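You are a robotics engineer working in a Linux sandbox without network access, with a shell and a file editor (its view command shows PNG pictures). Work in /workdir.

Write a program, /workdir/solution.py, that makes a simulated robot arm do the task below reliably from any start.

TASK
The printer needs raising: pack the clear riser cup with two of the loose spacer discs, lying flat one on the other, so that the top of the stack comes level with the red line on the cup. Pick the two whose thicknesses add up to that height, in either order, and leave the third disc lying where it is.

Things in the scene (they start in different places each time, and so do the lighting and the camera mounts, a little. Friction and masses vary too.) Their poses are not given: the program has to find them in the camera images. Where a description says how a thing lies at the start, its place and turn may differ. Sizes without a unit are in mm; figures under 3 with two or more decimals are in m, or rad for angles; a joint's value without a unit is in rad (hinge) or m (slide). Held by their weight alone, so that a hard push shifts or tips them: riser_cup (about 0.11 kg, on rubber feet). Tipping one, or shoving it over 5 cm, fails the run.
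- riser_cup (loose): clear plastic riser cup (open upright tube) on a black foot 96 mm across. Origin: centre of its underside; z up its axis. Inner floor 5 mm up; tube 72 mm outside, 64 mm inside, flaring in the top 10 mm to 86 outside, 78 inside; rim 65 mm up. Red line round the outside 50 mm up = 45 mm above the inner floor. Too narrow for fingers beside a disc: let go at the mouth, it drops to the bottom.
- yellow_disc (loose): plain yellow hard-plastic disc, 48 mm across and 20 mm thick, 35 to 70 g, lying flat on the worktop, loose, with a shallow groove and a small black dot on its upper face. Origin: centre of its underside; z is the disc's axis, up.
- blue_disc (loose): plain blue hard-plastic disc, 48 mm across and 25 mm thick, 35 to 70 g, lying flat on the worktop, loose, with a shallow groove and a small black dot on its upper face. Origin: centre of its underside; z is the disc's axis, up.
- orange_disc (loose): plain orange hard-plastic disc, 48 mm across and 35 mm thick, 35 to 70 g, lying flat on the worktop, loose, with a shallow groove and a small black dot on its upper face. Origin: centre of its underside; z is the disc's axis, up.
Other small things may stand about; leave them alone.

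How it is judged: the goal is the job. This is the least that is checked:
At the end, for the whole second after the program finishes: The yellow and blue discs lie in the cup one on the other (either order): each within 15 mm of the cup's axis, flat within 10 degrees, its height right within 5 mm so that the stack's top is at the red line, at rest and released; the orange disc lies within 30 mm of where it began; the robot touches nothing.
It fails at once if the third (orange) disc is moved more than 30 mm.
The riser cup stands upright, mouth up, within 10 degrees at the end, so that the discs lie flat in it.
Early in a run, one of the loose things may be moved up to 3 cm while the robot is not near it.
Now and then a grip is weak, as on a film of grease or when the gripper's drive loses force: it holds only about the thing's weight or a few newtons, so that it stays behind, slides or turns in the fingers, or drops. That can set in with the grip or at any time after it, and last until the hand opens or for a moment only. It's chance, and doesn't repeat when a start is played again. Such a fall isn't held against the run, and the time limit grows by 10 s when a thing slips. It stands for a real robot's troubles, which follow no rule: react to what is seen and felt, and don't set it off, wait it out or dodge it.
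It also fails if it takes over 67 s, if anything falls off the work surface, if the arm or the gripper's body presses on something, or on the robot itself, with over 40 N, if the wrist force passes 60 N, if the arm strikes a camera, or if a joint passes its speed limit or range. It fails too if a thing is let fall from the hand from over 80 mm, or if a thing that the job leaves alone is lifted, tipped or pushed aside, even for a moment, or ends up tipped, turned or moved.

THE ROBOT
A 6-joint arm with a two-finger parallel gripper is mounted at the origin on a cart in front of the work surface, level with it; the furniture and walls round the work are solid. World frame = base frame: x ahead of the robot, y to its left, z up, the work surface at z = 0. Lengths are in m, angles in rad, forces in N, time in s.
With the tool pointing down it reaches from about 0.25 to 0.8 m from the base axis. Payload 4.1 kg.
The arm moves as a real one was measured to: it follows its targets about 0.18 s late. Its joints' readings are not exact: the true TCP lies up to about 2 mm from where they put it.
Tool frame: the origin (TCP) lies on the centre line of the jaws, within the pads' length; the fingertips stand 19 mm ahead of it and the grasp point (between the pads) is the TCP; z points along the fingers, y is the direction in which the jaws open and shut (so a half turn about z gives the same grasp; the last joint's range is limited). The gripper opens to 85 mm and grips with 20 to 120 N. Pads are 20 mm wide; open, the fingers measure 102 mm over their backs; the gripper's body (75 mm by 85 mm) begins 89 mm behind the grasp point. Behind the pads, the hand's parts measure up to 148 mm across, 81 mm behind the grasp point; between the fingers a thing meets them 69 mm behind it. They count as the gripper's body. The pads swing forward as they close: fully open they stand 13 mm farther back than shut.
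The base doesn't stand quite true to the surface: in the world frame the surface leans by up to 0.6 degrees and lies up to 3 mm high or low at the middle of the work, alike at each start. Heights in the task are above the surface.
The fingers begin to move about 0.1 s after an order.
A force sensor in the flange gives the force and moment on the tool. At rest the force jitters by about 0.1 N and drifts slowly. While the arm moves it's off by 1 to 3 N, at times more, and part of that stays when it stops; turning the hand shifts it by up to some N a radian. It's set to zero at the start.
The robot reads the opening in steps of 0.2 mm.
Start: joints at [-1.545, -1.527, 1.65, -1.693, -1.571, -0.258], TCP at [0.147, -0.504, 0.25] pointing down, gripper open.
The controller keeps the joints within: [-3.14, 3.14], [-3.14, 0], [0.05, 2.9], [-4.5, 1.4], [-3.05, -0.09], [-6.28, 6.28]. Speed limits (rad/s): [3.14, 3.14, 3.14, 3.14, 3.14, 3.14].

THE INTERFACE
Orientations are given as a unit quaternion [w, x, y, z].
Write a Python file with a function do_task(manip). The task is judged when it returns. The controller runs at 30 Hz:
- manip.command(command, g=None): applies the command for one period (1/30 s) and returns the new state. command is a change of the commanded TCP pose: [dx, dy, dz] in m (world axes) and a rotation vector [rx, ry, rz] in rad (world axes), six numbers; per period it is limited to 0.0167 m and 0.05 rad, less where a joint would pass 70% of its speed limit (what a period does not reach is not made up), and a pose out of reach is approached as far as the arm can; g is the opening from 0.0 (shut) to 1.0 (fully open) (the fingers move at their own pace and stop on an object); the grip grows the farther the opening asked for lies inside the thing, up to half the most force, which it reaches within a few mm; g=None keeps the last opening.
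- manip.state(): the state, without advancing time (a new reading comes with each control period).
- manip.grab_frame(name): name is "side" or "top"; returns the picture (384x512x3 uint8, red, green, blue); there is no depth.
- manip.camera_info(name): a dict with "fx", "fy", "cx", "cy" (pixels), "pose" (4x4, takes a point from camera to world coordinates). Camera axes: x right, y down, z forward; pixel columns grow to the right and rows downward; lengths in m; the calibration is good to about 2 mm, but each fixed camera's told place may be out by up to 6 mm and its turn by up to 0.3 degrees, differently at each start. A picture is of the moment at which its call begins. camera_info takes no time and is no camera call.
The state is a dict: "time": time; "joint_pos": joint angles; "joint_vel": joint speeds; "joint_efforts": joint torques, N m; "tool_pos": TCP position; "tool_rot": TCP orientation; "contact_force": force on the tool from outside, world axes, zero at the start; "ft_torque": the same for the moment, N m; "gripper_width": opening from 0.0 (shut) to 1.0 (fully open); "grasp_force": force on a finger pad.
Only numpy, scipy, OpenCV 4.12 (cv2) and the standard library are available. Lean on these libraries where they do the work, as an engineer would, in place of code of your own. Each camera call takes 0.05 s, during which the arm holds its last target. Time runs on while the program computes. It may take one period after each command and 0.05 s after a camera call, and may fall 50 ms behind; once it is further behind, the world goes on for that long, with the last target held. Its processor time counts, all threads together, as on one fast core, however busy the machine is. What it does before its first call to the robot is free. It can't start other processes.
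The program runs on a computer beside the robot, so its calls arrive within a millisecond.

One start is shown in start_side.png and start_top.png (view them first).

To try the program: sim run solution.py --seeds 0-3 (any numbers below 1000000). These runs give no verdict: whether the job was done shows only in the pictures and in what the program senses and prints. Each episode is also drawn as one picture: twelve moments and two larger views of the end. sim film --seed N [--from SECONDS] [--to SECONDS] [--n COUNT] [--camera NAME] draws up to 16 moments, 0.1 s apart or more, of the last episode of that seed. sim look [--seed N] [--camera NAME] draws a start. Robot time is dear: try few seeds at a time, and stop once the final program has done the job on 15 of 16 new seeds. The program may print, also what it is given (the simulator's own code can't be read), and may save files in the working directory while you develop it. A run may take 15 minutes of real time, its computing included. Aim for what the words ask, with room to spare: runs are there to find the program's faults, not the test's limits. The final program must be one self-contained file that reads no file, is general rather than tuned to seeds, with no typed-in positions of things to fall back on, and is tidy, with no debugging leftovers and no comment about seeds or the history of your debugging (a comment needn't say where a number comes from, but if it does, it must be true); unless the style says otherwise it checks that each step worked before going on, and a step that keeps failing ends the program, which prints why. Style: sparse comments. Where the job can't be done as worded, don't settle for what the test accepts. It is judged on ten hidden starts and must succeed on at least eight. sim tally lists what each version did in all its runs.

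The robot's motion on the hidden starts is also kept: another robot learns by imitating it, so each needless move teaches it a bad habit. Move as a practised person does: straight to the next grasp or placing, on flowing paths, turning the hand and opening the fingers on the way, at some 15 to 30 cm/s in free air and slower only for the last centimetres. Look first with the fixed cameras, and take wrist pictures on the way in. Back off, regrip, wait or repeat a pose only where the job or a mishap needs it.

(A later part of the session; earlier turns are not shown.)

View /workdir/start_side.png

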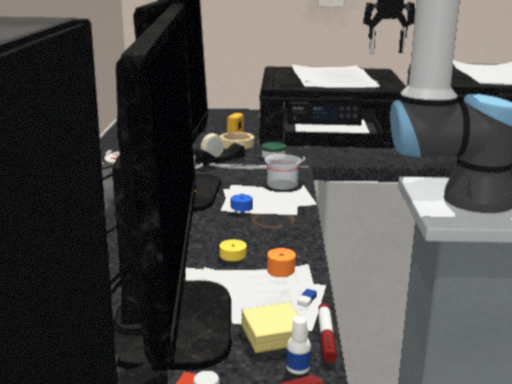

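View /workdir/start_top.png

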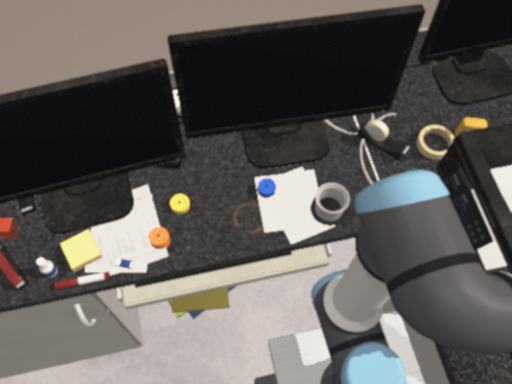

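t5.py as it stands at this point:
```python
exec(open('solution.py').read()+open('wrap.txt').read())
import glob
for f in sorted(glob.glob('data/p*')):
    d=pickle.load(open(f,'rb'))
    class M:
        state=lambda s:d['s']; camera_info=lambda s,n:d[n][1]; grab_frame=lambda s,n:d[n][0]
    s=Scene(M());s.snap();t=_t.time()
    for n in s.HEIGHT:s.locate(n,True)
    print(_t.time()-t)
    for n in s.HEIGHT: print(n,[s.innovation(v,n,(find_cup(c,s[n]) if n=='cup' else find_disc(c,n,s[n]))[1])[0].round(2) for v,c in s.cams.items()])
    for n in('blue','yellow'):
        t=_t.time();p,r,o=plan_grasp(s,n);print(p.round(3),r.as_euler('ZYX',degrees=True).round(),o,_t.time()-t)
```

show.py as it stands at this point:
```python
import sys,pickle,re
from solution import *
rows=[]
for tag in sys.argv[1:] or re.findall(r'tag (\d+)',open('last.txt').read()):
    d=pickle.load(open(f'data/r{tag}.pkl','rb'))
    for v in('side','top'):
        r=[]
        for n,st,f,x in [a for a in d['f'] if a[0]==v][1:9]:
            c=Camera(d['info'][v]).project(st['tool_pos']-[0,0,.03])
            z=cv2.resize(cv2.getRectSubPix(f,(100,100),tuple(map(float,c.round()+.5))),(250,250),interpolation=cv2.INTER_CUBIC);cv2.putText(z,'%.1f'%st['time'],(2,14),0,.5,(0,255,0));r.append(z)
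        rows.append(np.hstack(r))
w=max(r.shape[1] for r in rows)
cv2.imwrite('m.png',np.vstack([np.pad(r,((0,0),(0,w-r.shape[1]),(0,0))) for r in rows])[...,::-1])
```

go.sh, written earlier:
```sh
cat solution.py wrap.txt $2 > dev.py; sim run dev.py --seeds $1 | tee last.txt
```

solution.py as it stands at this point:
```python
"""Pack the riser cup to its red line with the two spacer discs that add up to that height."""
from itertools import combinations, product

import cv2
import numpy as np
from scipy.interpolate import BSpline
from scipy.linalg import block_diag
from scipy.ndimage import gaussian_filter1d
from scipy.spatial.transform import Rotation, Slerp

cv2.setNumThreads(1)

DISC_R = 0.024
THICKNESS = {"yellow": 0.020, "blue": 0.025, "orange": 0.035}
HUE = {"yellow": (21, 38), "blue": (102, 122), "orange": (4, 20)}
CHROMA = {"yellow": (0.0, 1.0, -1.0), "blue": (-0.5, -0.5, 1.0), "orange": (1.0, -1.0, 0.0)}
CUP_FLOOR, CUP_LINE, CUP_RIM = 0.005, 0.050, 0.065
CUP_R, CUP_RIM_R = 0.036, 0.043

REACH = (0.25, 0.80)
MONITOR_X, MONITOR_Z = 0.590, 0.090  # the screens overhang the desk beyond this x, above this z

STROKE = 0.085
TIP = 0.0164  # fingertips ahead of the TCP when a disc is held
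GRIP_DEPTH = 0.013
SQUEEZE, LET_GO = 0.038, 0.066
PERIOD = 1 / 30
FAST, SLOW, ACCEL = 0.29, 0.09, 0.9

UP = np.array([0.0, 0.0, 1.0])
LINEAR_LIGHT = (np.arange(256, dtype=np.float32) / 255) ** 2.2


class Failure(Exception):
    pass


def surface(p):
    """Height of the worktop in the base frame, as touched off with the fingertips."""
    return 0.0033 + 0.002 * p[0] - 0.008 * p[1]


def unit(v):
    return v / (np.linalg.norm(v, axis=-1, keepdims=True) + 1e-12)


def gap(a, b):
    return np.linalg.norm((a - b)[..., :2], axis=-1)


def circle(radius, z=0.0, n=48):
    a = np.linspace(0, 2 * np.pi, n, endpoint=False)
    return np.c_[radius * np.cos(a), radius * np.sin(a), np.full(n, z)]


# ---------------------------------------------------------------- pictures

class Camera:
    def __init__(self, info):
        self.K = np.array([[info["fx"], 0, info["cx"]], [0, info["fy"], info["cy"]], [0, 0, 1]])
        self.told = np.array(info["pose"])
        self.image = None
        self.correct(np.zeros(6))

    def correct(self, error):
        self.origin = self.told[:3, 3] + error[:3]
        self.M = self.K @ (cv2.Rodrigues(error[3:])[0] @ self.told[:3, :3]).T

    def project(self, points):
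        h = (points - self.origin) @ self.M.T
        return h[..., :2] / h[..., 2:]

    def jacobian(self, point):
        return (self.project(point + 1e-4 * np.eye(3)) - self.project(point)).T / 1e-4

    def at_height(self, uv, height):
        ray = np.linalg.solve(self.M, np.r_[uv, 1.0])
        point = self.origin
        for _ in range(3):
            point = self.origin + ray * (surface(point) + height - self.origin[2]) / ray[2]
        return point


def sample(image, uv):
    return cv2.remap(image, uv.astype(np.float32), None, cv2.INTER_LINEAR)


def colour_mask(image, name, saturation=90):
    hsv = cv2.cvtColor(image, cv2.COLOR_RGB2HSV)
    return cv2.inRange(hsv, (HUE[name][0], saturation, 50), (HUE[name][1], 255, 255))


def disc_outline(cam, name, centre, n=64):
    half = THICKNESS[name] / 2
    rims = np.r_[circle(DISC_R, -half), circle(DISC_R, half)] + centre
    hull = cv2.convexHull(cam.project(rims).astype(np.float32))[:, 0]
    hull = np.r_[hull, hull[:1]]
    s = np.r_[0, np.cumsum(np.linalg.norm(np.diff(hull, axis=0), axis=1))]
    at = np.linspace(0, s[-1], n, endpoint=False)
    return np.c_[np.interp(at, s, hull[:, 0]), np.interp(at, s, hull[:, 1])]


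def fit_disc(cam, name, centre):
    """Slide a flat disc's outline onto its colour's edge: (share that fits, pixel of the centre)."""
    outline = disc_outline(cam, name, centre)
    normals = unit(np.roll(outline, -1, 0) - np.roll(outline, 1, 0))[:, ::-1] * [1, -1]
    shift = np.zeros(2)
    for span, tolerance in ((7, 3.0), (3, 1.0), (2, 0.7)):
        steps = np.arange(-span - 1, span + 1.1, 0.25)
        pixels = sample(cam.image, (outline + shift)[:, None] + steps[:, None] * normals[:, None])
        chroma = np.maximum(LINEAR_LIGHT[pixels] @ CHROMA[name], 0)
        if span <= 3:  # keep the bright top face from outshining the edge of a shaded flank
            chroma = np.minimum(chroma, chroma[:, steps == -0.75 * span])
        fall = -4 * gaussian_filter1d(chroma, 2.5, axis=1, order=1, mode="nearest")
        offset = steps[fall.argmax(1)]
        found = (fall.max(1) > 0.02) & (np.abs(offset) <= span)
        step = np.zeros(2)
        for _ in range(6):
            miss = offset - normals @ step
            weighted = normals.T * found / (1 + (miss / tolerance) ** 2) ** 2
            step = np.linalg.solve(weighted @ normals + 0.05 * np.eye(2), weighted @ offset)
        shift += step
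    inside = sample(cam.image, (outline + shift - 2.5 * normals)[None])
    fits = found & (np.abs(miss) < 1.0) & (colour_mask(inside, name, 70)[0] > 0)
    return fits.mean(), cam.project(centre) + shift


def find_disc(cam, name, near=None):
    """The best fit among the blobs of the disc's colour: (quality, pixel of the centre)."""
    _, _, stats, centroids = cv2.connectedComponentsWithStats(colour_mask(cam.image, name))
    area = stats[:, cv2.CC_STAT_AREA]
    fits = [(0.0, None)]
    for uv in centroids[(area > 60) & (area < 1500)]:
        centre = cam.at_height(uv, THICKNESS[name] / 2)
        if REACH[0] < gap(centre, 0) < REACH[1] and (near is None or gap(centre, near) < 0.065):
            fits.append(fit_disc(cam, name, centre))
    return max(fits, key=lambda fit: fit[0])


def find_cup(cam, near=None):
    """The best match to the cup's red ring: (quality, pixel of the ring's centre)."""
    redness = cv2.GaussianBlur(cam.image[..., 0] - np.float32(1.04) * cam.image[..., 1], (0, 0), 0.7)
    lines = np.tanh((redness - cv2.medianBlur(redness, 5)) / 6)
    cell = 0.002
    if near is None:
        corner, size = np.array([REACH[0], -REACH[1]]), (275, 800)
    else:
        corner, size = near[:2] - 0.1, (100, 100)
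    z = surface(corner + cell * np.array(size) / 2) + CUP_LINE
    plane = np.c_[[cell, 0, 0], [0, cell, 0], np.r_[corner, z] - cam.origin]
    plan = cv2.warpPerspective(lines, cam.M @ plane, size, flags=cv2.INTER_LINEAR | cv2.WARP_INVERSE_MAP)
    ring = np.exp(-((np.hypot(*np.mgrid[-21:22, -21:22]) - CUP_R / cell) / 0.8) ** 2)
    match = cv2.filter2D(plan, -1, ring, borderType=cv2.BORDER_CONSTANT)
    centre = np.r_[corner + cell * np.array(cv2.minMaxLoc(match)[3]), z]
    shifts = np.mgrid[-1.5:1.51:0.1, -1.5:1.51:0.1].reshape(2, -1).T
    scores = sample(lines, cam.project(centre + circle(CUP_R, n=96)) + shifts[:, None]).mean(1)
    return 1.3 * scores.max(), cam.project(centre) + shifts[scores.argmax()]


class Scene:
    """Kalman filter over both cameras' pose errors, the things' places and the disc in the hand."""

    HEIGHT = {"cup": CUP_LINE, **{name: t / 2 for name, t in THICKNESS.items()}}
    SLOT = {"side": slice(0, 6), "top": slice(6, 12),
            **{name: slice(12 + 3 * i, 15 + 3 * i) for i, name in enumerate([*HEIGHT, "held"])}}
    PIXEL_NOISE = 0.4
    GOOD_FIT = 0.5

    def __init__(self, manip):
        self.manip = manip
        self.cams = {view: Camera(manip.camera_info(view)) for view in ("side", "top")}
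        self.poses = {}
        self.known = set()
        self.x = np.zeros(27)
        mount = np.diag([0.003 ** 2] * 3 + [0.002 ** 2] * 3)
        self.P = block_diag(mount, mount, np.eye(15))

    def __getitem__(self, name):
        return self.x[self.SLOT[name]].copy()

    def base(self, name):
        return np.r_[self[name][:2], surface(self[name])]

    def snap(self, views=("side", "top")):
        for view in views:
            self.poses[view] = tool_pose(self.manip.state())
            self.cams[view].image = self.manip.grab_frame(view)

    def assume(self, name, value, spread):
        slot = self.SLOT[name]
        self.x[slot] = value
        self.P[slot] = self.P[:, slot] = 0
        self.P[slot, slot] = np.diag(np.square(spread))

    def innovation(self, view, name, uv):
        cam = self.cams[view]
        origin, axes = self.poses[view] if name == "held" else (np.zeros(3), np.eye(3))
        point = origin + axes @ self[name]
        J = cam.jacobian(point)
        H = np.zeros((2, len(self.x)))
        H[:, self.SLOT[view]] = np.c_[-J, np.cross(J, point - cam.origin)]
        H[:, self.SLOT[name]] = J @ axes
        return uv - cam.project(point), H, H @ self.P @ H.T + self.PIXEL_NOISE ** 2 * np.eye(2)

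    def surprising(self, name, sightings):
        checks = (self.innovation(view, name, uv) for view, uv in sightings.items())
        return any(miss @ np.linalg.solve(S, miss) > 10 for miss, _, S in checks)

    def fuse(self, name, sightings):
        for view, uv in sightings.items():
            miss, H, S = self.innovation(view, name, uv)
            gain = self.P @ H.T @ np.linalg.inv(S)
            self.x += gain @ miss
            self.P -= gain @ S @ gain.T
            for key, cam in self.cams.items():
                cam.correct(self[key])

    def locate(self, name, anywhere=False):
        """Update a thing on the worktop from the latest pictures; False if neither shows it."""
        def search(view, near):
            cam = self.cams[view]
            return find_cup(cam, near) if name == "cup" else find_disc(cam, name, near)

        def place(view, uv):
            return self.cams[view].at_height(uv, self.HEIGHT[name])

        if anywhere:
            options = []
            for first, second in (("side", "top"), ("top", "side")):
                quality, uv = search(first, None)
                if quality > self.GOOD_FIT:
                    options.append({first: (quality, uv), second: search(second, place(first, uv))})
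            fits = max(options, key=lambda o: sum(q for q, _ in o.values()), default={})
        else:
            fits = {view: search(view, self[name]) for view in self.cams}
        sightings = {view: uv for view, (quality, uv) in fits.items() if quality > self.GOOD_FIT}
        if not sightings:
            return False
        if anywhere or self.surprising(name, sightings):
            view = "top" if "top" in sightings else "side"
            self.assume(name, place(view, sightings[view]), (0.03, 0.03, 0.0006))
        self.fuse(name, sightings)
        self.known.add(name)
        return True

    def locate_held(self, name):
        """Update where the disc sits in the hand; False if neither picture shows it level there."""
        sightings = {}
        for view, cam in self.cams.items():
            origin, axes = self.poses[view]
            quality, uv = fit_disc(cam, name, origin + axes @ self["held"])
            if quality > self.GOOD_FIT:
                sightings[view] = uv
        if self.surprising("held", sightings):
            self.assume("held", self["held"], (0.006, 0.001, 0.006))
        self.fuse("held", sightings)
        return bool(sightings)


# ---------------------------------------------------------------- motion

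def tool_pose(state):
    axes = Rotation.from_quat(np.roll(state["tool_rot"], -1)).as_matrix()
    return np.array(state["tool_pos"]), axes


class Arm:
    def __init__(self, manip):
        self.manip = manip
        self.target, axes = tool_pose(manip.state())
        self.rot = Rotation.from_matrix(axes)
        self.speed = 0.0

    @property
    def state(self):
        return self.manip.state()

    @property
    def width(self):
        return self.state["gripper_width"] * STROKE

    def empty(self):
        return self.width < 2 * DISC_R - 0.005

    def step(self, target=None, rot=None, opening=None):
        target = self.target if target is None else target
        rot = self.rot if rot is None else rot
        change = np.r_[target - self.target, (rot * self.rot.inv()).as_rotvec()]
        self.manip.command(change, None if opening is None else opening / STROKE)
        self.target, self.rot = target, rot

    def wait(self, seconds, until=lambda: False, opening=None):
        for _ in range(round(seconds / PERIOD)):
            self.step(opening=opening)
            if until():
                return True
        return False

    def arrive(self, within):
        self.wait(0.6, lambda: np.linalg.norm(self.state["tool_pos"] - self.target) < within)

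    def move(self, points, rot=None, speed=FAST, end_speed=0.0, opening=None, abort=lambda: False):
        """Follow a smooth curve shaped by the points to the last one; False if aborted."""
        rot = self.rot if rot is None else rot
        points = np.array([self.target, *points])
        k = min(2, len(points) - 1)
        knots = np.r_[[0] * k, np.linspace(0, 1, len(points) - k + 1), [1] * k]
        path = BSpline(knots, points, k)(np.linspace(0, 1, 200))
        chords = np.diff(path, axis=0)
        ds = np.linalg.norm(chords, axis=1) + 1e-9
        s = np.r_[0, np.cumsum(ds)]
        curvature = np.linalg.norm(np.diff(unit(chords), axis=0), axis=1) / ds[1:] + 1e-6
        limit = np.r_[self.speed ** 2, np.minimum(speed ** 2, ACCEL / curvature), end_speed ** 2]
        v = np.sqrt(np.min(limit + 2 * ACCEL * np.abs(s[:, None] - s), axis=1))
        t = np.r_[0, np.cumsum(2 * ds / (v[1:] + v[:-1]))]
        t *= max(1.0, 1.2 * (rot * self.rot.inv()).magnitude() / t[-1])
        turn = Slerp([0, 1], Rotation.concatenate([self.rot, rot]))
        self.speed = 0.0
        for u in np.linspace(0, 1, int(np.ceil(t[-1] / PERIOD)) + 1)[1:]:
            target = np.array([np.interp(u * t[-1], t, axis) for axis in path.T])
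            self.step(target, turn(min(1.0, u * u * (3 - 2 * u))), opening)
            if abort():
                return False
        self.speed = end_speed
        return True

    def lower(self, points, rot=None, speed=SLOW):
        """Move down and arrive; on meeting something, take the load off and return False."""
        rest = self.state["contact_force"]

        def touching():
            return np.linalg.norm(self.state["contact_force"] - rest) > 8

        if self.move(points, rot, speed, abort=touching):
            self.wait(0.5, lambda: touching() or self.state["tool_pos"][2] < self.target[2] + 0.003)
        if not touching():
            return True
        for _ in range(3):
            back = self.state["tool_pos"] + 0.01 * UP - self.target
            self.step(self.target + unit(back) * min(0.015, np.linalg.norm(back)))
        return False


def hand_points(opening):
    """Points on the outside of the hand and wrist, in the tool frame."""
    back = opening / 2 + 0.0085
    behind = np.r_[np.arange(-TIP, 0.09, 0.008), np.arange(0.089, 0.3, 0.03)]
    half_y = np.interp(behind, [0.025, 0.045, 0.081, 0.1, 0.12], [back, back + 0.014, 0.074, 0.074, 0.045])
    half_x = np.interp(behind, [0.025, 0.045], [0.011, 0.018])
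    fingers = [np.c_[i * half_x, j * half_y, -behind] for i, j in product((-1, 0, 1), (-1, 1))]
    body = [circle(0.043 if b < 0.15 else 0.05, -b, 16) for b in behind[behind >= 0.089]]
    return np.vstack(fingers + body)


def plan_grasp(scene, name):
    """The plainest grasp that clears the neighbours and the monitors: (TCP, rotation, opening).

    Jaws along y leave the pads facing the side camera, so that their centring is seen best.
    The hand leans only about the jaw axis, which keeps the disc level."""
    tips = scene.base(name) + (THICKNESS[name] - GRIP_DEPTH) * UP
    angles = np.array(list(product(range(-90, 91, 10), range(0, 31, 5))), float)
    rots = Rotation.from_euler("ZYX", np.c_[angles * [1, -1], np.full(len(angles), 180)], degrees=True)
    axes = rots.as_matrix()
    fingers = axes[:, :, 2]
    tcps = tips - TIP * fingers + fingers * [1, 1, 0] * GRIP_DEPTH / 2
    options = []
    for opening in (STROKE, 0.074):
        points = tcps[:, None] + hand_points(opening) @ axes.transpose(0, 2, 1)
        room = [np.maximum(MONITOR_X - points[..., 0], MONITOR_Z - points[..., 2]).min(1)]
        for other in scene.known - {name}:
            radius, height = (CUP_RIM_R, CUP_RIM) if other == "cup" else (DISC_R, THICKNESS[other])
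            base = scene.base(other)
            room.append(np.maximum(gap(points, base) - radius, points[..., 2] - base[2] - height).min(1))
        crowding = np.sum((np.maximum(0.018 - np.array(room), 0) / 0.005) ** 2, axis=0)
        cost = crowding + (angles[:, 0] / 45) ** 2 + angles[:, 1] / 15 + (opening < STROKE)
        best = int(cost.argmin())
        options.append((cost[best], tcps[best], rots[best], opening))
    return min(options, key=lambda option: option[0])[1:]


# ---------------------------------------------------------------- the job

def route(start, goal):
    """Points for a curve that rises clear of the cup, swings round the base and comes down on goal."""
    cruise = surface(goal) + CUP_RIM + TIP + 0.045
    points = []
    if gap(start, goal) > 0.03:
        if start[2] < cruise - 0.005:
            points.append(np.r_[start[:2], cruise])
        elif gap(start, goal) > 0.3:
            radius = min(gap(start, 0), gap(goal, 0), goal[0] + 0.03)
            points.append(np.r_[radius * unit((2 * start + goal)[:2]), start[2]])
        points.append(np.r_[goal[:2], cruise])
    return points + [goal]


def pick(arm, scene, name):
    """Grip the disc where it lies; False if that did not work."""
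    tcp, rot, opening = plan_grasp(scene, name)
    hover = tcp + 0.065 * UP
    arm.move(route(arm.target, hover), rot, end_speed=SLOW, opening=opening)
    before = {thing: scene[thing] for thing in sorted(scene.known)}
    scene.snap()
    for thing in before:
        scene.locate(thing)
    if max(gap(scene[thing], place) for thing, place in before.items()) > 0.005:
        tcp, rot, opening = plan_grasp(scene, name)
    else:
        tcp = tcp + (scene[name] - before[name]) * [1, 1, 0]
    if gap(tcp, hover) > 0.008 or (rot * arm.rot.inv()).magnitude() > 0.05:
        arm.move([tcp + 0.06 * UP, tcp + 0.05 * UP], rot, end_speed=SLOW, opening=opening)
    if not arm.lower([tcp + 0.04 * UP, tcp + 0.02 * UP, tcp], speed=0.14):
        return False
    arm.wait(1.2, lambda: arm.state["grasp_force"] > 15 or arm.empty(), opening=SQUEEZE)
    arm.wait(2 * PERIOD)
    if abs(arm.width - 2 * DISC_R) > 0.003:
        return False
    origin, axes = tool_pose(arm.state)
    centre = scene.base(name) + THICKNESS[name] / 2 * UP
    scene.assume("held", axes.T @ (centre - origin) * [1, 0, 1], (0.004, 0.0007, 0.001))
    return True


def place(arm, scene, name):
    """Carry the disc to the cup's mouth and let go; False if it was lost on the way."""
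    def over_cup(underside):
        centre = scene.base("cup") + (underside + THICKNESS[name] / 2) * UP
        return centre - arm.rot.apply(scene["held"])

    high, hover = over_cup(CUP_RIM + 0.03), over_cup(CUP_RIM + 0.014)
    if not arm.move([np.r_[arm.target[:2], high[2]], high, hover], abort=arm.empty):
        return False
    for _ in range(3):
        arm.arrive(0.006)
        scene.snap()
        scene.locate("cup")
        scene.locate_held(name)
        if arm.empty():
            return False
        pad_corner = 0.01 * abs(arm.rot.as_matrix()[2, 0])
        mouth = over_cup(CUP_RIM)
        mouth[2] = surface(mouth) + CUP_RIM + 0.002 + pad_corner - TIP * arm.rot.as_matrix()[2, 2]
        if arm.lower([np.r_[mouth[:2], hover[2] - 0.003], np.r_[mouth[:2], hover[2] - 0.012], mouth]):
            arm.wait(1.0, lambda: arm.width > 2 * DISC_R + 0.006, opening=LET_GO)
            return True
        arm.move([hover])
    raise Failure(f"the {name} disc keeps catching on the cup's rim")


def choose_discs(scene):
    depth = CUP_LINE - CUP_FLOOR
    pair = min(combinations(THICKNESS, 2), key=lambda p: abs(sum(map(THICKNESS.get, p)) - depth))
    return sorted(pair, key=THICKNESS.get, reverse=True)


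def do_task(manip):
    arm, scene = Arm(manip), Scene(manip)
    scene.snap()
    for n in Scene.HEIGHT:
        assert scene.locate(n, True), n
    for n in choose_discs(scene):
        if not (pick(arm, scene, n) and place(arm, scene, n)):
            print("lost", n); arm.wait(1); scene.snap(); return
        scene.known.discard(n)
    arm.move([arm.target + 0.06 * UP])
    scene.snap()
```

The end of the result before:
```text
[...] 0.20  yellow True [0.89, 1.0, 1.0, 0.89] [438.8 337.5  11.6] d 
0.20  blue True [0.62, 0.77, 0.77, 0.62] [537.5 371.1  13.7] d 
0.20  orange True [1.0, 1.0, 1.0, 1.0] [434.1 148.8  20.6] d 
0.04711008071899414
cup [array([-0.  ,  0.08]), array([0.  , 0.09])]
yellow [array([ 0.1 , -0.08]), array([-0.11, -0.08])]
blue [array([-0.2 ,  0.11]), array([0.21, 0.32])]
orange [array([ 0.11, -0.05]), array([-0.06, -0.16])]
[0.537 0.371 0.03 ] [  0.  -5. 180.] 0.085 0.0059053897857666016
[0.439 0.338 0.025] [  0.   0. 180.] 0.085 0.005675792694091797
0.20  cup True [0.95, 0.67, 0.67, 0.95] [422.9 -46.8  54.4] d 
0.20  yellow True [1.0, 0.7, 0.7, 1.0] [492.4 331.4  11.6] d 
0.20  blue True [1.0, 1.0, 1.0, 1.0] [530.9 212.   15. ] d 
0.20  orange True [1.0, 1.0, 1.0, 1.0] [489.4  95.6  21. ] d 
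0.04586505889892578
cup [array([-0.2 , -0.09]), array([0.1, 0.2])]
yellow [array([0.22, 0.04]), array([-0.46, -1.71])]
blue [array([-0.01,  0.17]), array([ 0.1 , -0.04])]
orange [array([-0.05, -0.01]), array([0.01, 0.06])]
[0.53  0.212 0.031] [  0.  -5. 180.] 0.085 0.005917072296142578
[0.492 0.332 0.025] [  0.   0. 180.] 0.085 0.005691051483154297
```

```bash
cd /workdir; python3 - <<'E'
s=open('solution.py').read()
a=s.index("    for span, tolerance in ((7");b=s.index("        step = np.zeros(2)")
s=s[:a]+'''    for span, tolerance in ((7, 3.0), (3, 2.0), (2, 1.5), (2, 0.7)):
        steps = np.arange(-span - 1, span + 1.1, 0.25)
        pixels = sample(cam.image, (outline + shift)[:, None] + steps[:, None] * normals[:, None])
        chroma = np.maximum(LINEAR_LIGHT[pixels] @ CHROMA[name], 0)
        # Capped, so that the bright top face does not outshine the edge of a shaded flank.
        cap = 0.3 * chroma.max() if span > 2 else chroma[:, steps == -1.5]
        fall = -4 * gaussian_filter1d(np.minimum(chroma, cap), 2.5, axis=1, order=1, mode="nearest")
        offset = steps[fall.argmax(1)]
        found = (fall.max(1) > 0.01) & (np.abs(offset) <= span)
'''+s[b:]
open('solution.py','w').write(s)
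E
python3 t5.py; sh go.sh 0-2; python3 show.py
```

View /workdir/m.png

```text
0.20  cup True [0.93, 0.69, 0.69, 0.93] [501.2 -89.   54.9] d 
0.20  yellow True [1.0, 1.0, 1.0, 1.0] [541.6 161.1  13.2] d 
0.20  blue True [1.0, 0.98, 0.98, 1.0] [566.3 275.9  14.7] d 
0.20  orange True [1.0, 1.0, 1.0, 1.0] [455.3 377.1  19. ] d 
0.05213499069213867
cup [array([-0.42,  0.08]), array([0.15, 0.41])]
yellow [array([0.47, 0.27]), array([ 0.05, -0.48])]
blue [array([-0.12,  0.07]), array([0.08, 0.15])]
orange [array([-0.01, -0.25]), array([-0.16,  0.09])]
[0.563 0.275 0.03 ] [  0. -20. 180.] 0.085 0.0064678192138671875
[0.54  0.16  0.026] [  0. -10. 180.] 0.085 0.006239891052246094
0.20  cup True [0.9, 0.59, 0.59, 0.9] [429.7 -57.7  54.7] d 
0.20  yellow True [1.0, 0.8, 0.8, 1.0] [448.9 207.1  12.4] d 
0.20  blue True [0.72, 0.64, 0.64, 0.72] [410.2 354.6  13.7] d 
0.20  orange True [1.0, 1.0, 1.0, 1.0] [442.7  70.5  21.3] d 
0.050328969955444336
cup [array([-0.1 , -0.21]), array([-0.11,  0.03])]
yellow [array([-0.14,  0.13]), array([0.1 , 0.15])]
blue [array([0.4 , 0.29]), array([0.86, 1.21])]
orange [array([-0.21, -0.36]), array([-0.09,  0.34])]
[0.41  0.355 0.03 ] [  0.   0. 180.] 0.085 0.0062103271484375
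[0.449 0.209 0.026] [  0.   0. 180.] 0.085 0.006179332733154297
0.20  cup True [1.03, 0.72, 0.72, 1.03] [490.6  28.7  54.1] d 
0.20  yellow True [0.81, 0.64, 0.64, 0.81] [438.8 337.5  11.6] d 
0.20  blue True [0.66, 0.78, 0.78, 0.66] [537.6 370.1  13.9] d 
0.20  orange True [1.0, 1.0, 1.0, 1.0] [433.9 148.   20.5] d 
0.05035209655761719
cup [array([-0.  ,  0.05]), array([0.1 , 0.08])]
yellow [array([ 0.04, -0.05]), array([-0.06, -0.06])]
blue [array([-0.12, -0.06]), array([0.1 , 0.24])]
orange [array([0.1 , 0.01]), array([-0.03, -0.15])]
[0.537 0.37  0.03 ] [  0.  -5. 180.] 0.085 0.006029605865478516
[0.439 0.338 0.025] [  0.   0. 180.] 0.085 0.005693197250366211
0.20  cup True [0.95, 0.67, 0.67, 0.95] [422.9 -46.8  54.4] d 
0.20  yellow True [1.0, 0.75, 0.75, 1.0] [492.3 331.4  11.6] d 
0.20  blue True [1.0, 1.0, 1.0, 1.0] [530.9 212.   15. ] d 
0.20  orange True [1.0, 1.0, 1.0, 1.0] [489.6  95.6  21. ] d 
0.048729658126831055
cup [array([-0.2 , -0.09]), array([0.1 , 0.21])]
yellow [array([0.18, 0.05]), array([-0.04, -0.35])]
blue [array([0.03, 0.17]), array([ 0.08, -0.06])]
orange [array([ 0.  , -0.01]), array([0.01, 0.07])]
[0.53  0.212 0.031] [  0.  -5. 180.] 0.085 0.005975961685180664
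[0.492 0.331 0.025] [  0.   0. 180.] 0.085 0.005666255950927734
seed 0: ran (7.63 s)
  peaks (forces smoothed over 0.04 s; joint_speed as a share of its limit): {'wrist_N': 12.62, 'joint_speed': 0.2}
  printed:
    0.10  cup True [0.95, 0.67, 0.67, 0.95] [422.9 -46.8  54.4] d 
    0.10  yellow True [1.0, 0.77, 0.77, 1.0] [492.2 331.4  11.6] d 
    0.10  blue True [1.0, 1.0, 1.0, 1.0] [530.9 211.9  15. ] d 
    0.10  orange True [1.0, 1.0, 1.0, 1.0] [489.5  95.6  21. ] d 
    3.43  blue True [1.0, 1.0] [530.9 212.   14.9] d [ 0.   0.1 -0.1]
    3.43  cup True [0.94, 0.43] [422.5 -45.9  54.6] d [0.1 0.  0. ]
    3.43  orange True [1.0, 1.0] [489.4  95.5  21. ] d [-0.1 -0.3 -0. ]
    3.43  yellow True [1.0, 0.73] [501.5 344.4  11.6] d [ 9.3 12.8 -0.1]
    lost blue
    end 5.7333 cam [ 1.5 -1.9  4.4 -2.2 -0.8 -0.6 -1.4  1.8 -0.8  0.4  1.2  1.7]
    tag 175469
seed 1: ran (8.17 s)
  peaks (forces smoothed over 0.04 s; joint_speed as a share of its limit): {'wrist_N': 9.94, 'joint_speed': 0.21}
  printed:
    0.10  cup True [1.04, 0.71, 0.71, 1.04] [490.6  28.7  54.1] d 
    0.10  yellow True [0.84, 0.67, 0.67, 0.84] [438.8 337.5  11.6] d 
    0.10  blue True [0.66, 0.78, 0.78, 0.66] [537.6 370.1  13.9] d 
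    0.10  orange True [1.0, 1.0, 1.0, 1.0] [433.9 148.1  20.6] d 
    3.97  blue True [0.64, 0.59] [538.  369.3  13.8] d [ 0.2 -1.  -0.1]
    3.97  cup True [1.05, 0.08] [490.5  28.6  54. ] d [0. 0. 0.]
    3.97  orange True [1.0, 1.0] [433.5 148.2  20.6] d [0.1 0.1 0. ]
    3.97  yellow True [1.0, 1.0] [430.2 319.5  11.6] d [ -8.6 -18.3   0. ]
    lost blue
    end 6.2667 cam [-1.   0.7 -1.2  0.9 -0.1 -0.8  0.9 -0.6  0.4 -0.5 -0.5  0.2]
    tag 400917
seed 2: ran (7.9 s)
  peaks (forces smoothed over 0.04 s; joint_speed as a share of its limit): {'wrist_N': 8.0, 'joint_speed': 0.21}
  printed:
    0.10  cup True [0.91, 0.7, 0.7, 0.91] [501.2 -89.2  54.9] d 
    0.10  yellow True [1.0, 1.0, 1.0, 1.0] [541.4 161.2  13.1] d 
    0.10  blue True [1.0, 0.95, 0.95, 1.0] [566.3 275.9  14.7] d 
    0.10  orange True [1.0, 1.0, 1.0, 1.0] [455.3 377.3  19. ] d 
    3.70  blue True [1.0, 0.25] [566.5 275.2  14.5] d [ 0.2  0.1 -0. ]
    3.70  cup True [0.84, 0.27] [510.3 -61.3  54.8] d [ 9.6 28.7 -0. ]
    3.70  orange True [1.0, 0.98] [455.3 377.4  19.1] d [ 0.  -0.   0.1]
    3.70  yellow True [1.0, 0.0] [541.2 160.3  13. ] d [-0.2  0.  -0. ]
    lost blue
    end 6.0 cam [-0.  -0.7  4.1 -3.3 -0.7 -1.1  0.1  0.8 -0.8  0.1  0.4  1.2]
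    tag 118057
seed 0 drawn, picture: /workdir/pics/film_8_0.png
seed 1 drawn, picture: /workdir/pics/film_8_1.png
seed 2 drawn, picture: /workdir/pics/film_8_2.png
3 run
```

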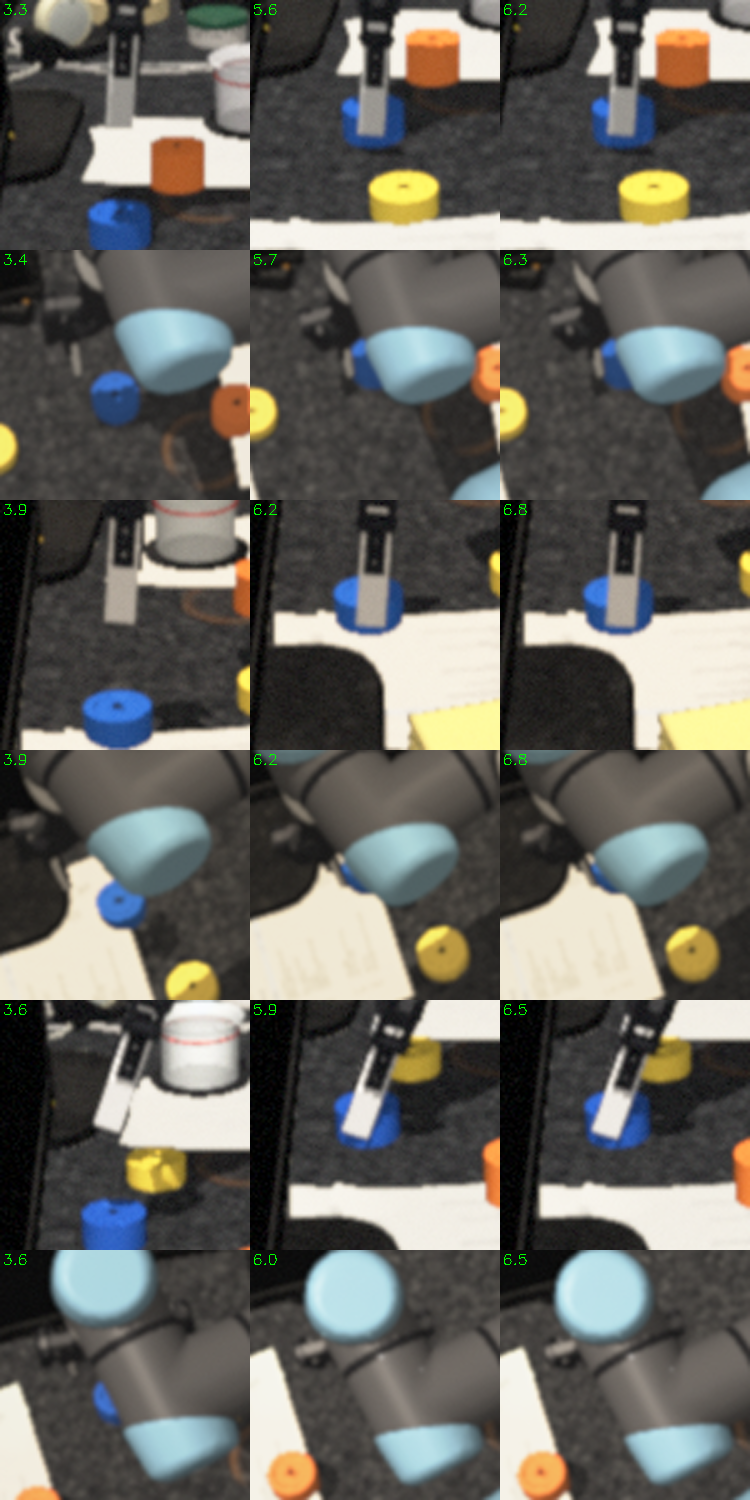

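```bash
cd /workdir; cat > tr.py <<'E'
import pickle,sys,numpy as np
np.set_printoptions(suppress=True)
d=pickle.load(open(f'data/r{sys.argv[1]}.pkl','rb'))
for s,c,g in d['s']:
    if float(sys.argv[2])<s['time']<float(sys.argv[3]):print('%.2f'%s['time'],(s['tool_pos']*1e3).round(1),round(np.linalg.norm(c[:3])*30,2),g and round(g*85),round(s['gripper_width']*85,1),round(s['grasp_force'],1),s['contact_force'].round(1))
E
python3 tr.py 175469 3.1 5;python3 tr.py 400917 4.8 5.5
```

```text
3.13 [513.6 145.6 133.6] 0.26 85 84.9 0.0 [-5.2 -2.4 -0.3]
3.17 [515.9 154.4 130.5] 0.23 85 84.9 0.0 [-5.4 -2.2 -0.9]
3.20 [518.2 163.  127.2] 0.2 85 84.9 0.0 [-5.3 -2.5 -0.4]
3.23 [520.3 171.1 123.8] 0.17 85 84.9 0.0 [-4.4 -2.4 -0.9]
3.27 [522.2 178.7 120.4] 0.14 85 84.9 0.0 [-4.6 -1.8  0.3]
3.30 [523.9 185.6 116.9] 0.11 85 84.9 0.0 [-4.8 -1.9 -0.8]
3.33 [525.4 191.6 113.4] 0.09 85 84.9 0.0 [-4.5 -1.8 -0.8]
3.47 [528.6 206.2 101.6] 0.1 None 84.9 0.0 [-5.3 -1.5 -0.9]
3.50 [529.  207.9  99.9] 0.13 None 84.9 0.0 [-4.8 -1.6 -0.6]
3.53 [529.4 209.1  98.2] 0.14 None 84.9 0.0 [-4.7 -1.8 -0.4]
3.57 [529.6 210.   96.1] 0.14 None 84.9 0.0 [-5.1 -2.8  0.4]
3.60 [529.8 210.6  93.5] 0.14 None 84.9 0.0 [-5.4 -2.3 -0.4]
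3.63 [529.9 211.1  90.4] 0.14 None 84.9 0.0 [-5.4 -2.5 -0.6]
3.67 [530.  211.4  87. ] 0.14 None 84.9 0.0 [-5.3 -2.3  0. ]
3.70 [530.1 211.6  83.2] 0.14 None 84.9 0.0 [-5.1 -2.5  0.1]
3.73 [530.1 211.8  79.1] 0.14 None 84.9 0.0 [-5.  -2.2 -0.2]
3.77 [530.1 211.9  75. ] 0.14 None 84.9 0.0 [-5.  -2.7  0.2]
3.80 [530.1 211.9  70.7] 0.14 None 84.9 0.0 [-4.8 -2.7  0.2]
3.83 [530.1 212.   66.3] 0.14 None 84.9 0.0 [-4.8 -2.6  0.2]
3.87 [530.1 212.   61.9] 0.13 None 84.9 0.0 [-4.8 -2.2 -0.5]
3.90 [530.1 212.1  57.4] 0.1 None 84.9 0.0 [-4.9 -2.7 -0.9]
3.93 [530.1 212.1  53. ] 0.07 None 84.9 0.0 [-5.6 -2.  -1. ]
3.97 [530.  212.1  48.7] 0.04 None 84.9 0.0 [-5.2 -2.4 -1. ]
4.00 [530.  212.1  44.8] 0.01 None 84.9 0.0 [-5.7 -1.8 -0.9]
4.03 [529.9 212.1  41.4] 0.0 None 84.9 0.0 [-5.5 -2.1 -0.6]
4.07 [529.8 212.1  38.6] 0.0 None 84.9 0.0 [-5.1 -2.4 -0.3]
4.10 [529.8 212.1  36.4] 0.0 None 84.9 0.0 [-5.  -2.7 -0.9]
4.13 [529.8 212.1  34.9] 0.0 None 84.9 0.0 [-4.8 -3.3 -0.6]
4.17 [529.8 212.1  33.7] 0.0 None 84.9 0.0 [-5.2 -2.6 -0.7]
4.20 [529.8 212.1  32.9] 0.0 38 84.9 0.0 [-5.  -2.3 -0.3]
4.23 [529.8 212.1  32.3] 0.0 38 84.9 0.0 [-4.8 -2.6 -0.4]
4.27 [529.8 212.1  31.9] 0.0 38 84.9 0.0 [-4.8 -2.5 -0.4]
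4.30 [529.8 212.1  31.6] 0.0 38 81.4 0.0 [-4.7 -2.4 -0.6]
4.33 [529.8 212.1  31.4] 0.0 38 76.7 0.0 [-5.  -2.3 -0.7]
4.37 [529.8 212.1  31.3] 0.0 38 71.7 0.0 [-5.1 -2.3 -0.9]
4.40 [529.8 212.1  31.2] 0.0 38 66.8 0.0 [-5.2 -2.3 -0.6]
4.43 [529.8 212.1  31.1] 0.0 38 61.8 0.0 [-5.1 -2.2 -0.7]
4.47 [529.8 212.1  31.1] 0.0 38 56.6 0.0 [-5.1 -2.4 -0.8]
4.50 [529.9 212.1  31.1] 0.0 38 51.7 0.0 [-4.9 -2.4 -0.5]
4.53 [529.9 212.1  31.1] 0.0 38 46.9 9.3 [-9.2 -1.8 13.2]
4.57 [530.4 212.2  31.8] 0.0 38 43.2 60.9 [-6.5 -2.4 12.3]
4.60 [530.5 212.2  31.9] 0.0 None 43.2 61.7 [-6.3 -2.3  9.8]
4.63 [530.5 212.2  31.9] 0.0 None 43.2 61.7 [-6.5 -2.2 10.1]
4.67 [530.5 212.2  31.9] 0.0 None 43.2 61.7 [-6.6 -2.5  9.9]
4.70 [530.5 212.2  31.9] 0.0 None 43.2 61.7 [-6.6 -2.2 10.1]
4.73 [530.5 212.2  31.9] 0.0 None 43.2 61.7 [-6.5 -2.5 10.1]
4.77 [530.5 212.2  31.9] 0.0 None 43.2 61.7 [-6.7 -2.4 10. ]
4.80 [530.5 212.2  31.9] 0.0 None 43.2 61.7 [-6.5 -2.3 10.1]
4.83 [530.5 212.2  31.9] 0.0 None 43.2 61.7 [-6.7 -2.4 10.2]
4.87 [530.5 212.2  31.9] 0.0 None 43.2 61.7 [-6.7 -2.4 10.3]
4.90 [530.5 212.2  31.9] 0.0 None 43.2 61.7 [-6.6 -2.2 10.1]
4.93 [530.5 212.2  31.9] 0.0 None 43.2 61.7 [-6.6 -2.3 10.1]
4.97 [530.5 212.2  31.9] 0.0 None 43.2 61.7 [-6.5 -2.3 10.3]
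4.83 [537.1 369.1  30.4] 0.0 38 81.4 0.0 [1.1 3.9 0.5]
4.87 [537.1 369.1  30.2] 0.0 38 76.7 0.0 [1.3 3.8 0.4]
4.90 [537.1 369.1  30. ] 0.0 38 71.7 0.0 [1.  3.8 0.7]
4.93 [537.1 369.1  30. ] 0.0 38 66.8 0.0 [0.9 3.8 0.5]
4.97 [537.2 369.1  29.9] 0.0 38 61.8 0.0 [1.  3.6 0.4]
5.00 [537.2 369.1  29.9] 0.0 38 56.6 0.0 [0.9 3.5 0.6]
5.03 [537.2 369.1  29.8] 0.0 38 51.7 0.0 [1.  3.9 0.6]
5.07 [537.2 369.1  29.8] 0.0 38 46.9 9.3 [-3.   2.6 14. ]
5.10 [537.6 369.3  30.5] 0.0 38 42.9 61.6 [ 0.5  3.9 10.5]
5.13 [537.7 369.4  30.7] 0.0 None 42.9 62.1 [0.9 4.1 8.3]
5.17 [537.7 369.4  30.7] 0.0 None 42.9 62.2 [0.5 4.1 8.8]
5.20 [537.7 369.4  30.7] 0.0 None 42.9 62.2 [0.6 4.1 8.9]
5.23 [537.7 369.4  30.7] 0.0 None 42.9 62.2 [0.5 4.2 9.1]
5.27 [537.7 369.4  30.7] 0.0 None 42.9 62.2 [0.5 4.2 9.1]
5.30 [537.7 369.4  30.7] 0.0 None 42.9 62.2 [0.6 4.  9. ]
5.33 [537.7 369.4  30.7] 0.0 None 42.9 62.2 [0.4 4.2 8.9]
5.37 [537.7 369.4  30.7] 0.0 None 42.9 62.2 [0.6 4.1 9.2]
5.40 [537.7 369.4  30.7] 0.0 None 42.9 62.2 [0.5 3.9 9. ]
5.43 [537.7 369.4  30.7] 0.0 None 42.9 62.2 [0.6 4.  9.1]
5.47 [537.7 369.4  30.7] 0.0 None 42.9 62.2 [0.4 4.2 9.1]
```

```bash
cd /workdir; python3 - <<'E'
s=open('solution.py').read()
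s=s.replace("SQUEEZE, LET_GO = 0.038, 0.066","SQUEEZE, LET_GO = 0.034, 0.066")
s=s.replace("return self.width < 2 * DISC_R - 0.005","return self.width < SQUEEZE + 0.004")
s=s.replace('''    arm.wait(2 * PERIOD)
    if abs(arm.width - 2 * DISC_R) > 0.003:''','''    if arm.empty() or arm.width > 2 * DISC_R + 0.003:''')
s=s.replace("    origin, axes = tool_pose(arm.state)\n    centre","    origin, axes = tool_pose(arm.state)\n    centre")
s=s.replace("        scene.known.discard(n)\n","        scene.known.discard(n); arm.wait(0.1); scene.snap()\n")
open('solution.py','w').write(s)
E
sh go.sh 0-2; python3 show.py
```

View /workdir/m.png

```text
seed 0: ran (15.73 s)
  peaks (forces smoothed over 0.04 s; joint_speed as a share of its limit): {'wrist_N': 12.62, 'joint_speed': 0.23}
  printed:
    0.10  cup True [0.95, 0.67, 0.67, 0.95] [422.9 -46.8  54.4] d 
    0.10  yellow True [1.0, 0.77, 0.77, 1.0] [492.2 331.4  11.6] d 
    0.10  blue True [1.0, 1.0, 1.0, 1.0] [530.9 211.9  15. ] d 
    0.10  orange True [1.0, 1.0, 1.0, 1.0] [489.5  95.6  21. ] d 
    3.43  blue True [1.0, 1.0] [530.9 212.   14.9] d [ 0.   0.1 -0.1]
    3.43  cup True [0.94, 0.43] [422.5 -45.9  54.6] d [0.1 0.  0. ]
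    3.43  orange True [1.0, 1.0] [489.4  95.5  21. ] d [-0.1 -0.3 -0. ]
    3.43  yellow True [1.0, 0.73] [501.5 344.4  11.6] d [ 9.3 12.8 -0.1]
    6.30  cup True [0.94, 0.42] [422.4 -45.9  54.6] d [0. 0. 0.]
    6.30 held blue True [0.86, 0.08] [-0.6 -0.1 17. ] d [ 0.6 -0.1  0.4]
    9.07  cup True [0.97, 0.08] [421.5 -47.7  54.8] d [-0.3  0.   0.1]
    9.07  orange True [0.64, 0.92] [489.1  93.7  21. ] d [ 0.2 -0.   0. ]
    9.07  yellow True [1.0, 1.0] [501.  343.3  11.6] d [-0.   0.4 -0. ]
    12.33  cup True [0.96, 0.5] [421.3 -47.6  54.8] d [-0.2  0.   0. ]
    12.33 held yellow True [0.86, 0.3] [ 0.  -0.1 14.6] d [ 0.5 -0.1  0.4]
    end 13.8333 cam [ 1.3 -2.4  5.1 -2.4 -0.7 -0.7 -2.1  0.5 -0.2 -0.3  1.3  1.3]
    tag 175469
seed 1: ran (8.53 s)
  peaks (forces smoothed over 0.04 s; joint_speed as a share of its limit): {'wrist_N': 9.94, 'joint_speed': 0.21}
  printed:
    0.10  cup True [1.04, 0.71, 0.71, 1.04] [490.6  28.7  54.1] d 
    0.10  yellow True [0.84, 0.67, 0.67, 0.84] [438.8 337.5  11.6] d 
    0.10  blue True [0.66, 0.78, 0.78, 0.66] [537.6 370.1  13.9] d 
    0.10  orange True [1.0, 1.0, 1.0, 1.0] [433.9 148.1  20.6] d 
    3.97  blue True [0.64, 0.59] [538.  369.3  13.8] d [ 0.2 -1.  -0.1]
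    3.97  cup True [1.05, 0.08] [490.5  28.6  54. ] d [0. 0. 0.]
    3.97  orange True [1.0, 1.0] [433.5 148.2  20.6] d [0.1 0.1 0. ]
    3.97  yellow True [1.0, 1.0] [430.2 319.5  11.6] d [ -8.6 -18.3   0. ]
    lost blue
    end 6.6333 cam [-1.   0.7 -1.2  0.9 -0.1 -0.8  0.9 -0.6  0.4 -0.5 -0.5  0.2]
    tag 400917
seed 2: ran (15.03 s)
  peaks (forces smoothed over 0.04 s; joint_speed as a share of its limit): {'wrist_N': 12.74, 'joint_speed': 0.28}
  printed:
    0.10  cup True [0.91, 0.7, 0.7, 0.91] [501.2 -89.2  54.9] d 
    0.10  yellow True [1.0, 1.0, 1.0, 1.0] [541.4 161.2  13.1] d 
    0.10  blue True [1.0, 0.95, 0.95, 1.0] [566.3 275.9  14.7] d 
    0.10  orange True [1.0, 1.0, 1.0, 1.0] [455.3 377.3  19. ] d 
    3.70  blue True [1.0, 0.25] [566.5 275.2  14.5] d [ 0.2  0.1 -0. ]
    3.70  cup True [0.84, 0.27] [510.3 -61.3  54.8] d [ 9.6 28.7 -0. ]
    3.70  orange True [1.0, 0.98] [455.3 377.4  19.1] d [ 0.  -0.   0.1]
    3.70  yellow True [1.0, 0.0] [541.2 160.3  13. ] d [-0.2  0.  -0. ]
    6.77  cup True [0.92, 0.27] [510.4 -61.1  54.8] d [ 0.1  0.3 -0. ]
    6.77 held blue True [0.83, 0.31] [-3.3 -0.1 16.2] d [-0.6 -0.1  0.5]
    8.93  cup True [0.78, 0.27] [505.2 -64.6  54.8] d [-4. -0.  0.]
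    8.93  orange True [1.0, 0.98] [454.2 375.   19.1] d [ 0.  -0.1  0. ]
    8.93  yellow True [1.0, 0.83] [540.1 157.9  13. ] d [-0.1  0.  -0.1]
    11.63  cup True [0.91, 0.48] [505.7 -64.8  54.8] d [ 0.5 -0.   0. ]
    11.63 held yellow True [0.55, 0.28] [ 0.2 -0.1 14.4] d [ 1.1 -0.1  0.4]
    end 13.1333 cam [-0.8 -0.8  4.8 -3.8 -0.6 -1.6 -0.7 -0.9 -0.8 -0.8  0.7  0.6]
    tag 118057
seed 0 drawn, picture: /workdir/pics/film_11_0.png
seed 1 drawn, picture: /workdir/pics/film_11_1.png
seed 2 drawn, picture: /workdir/pics/film_11_2.png
3 run
```

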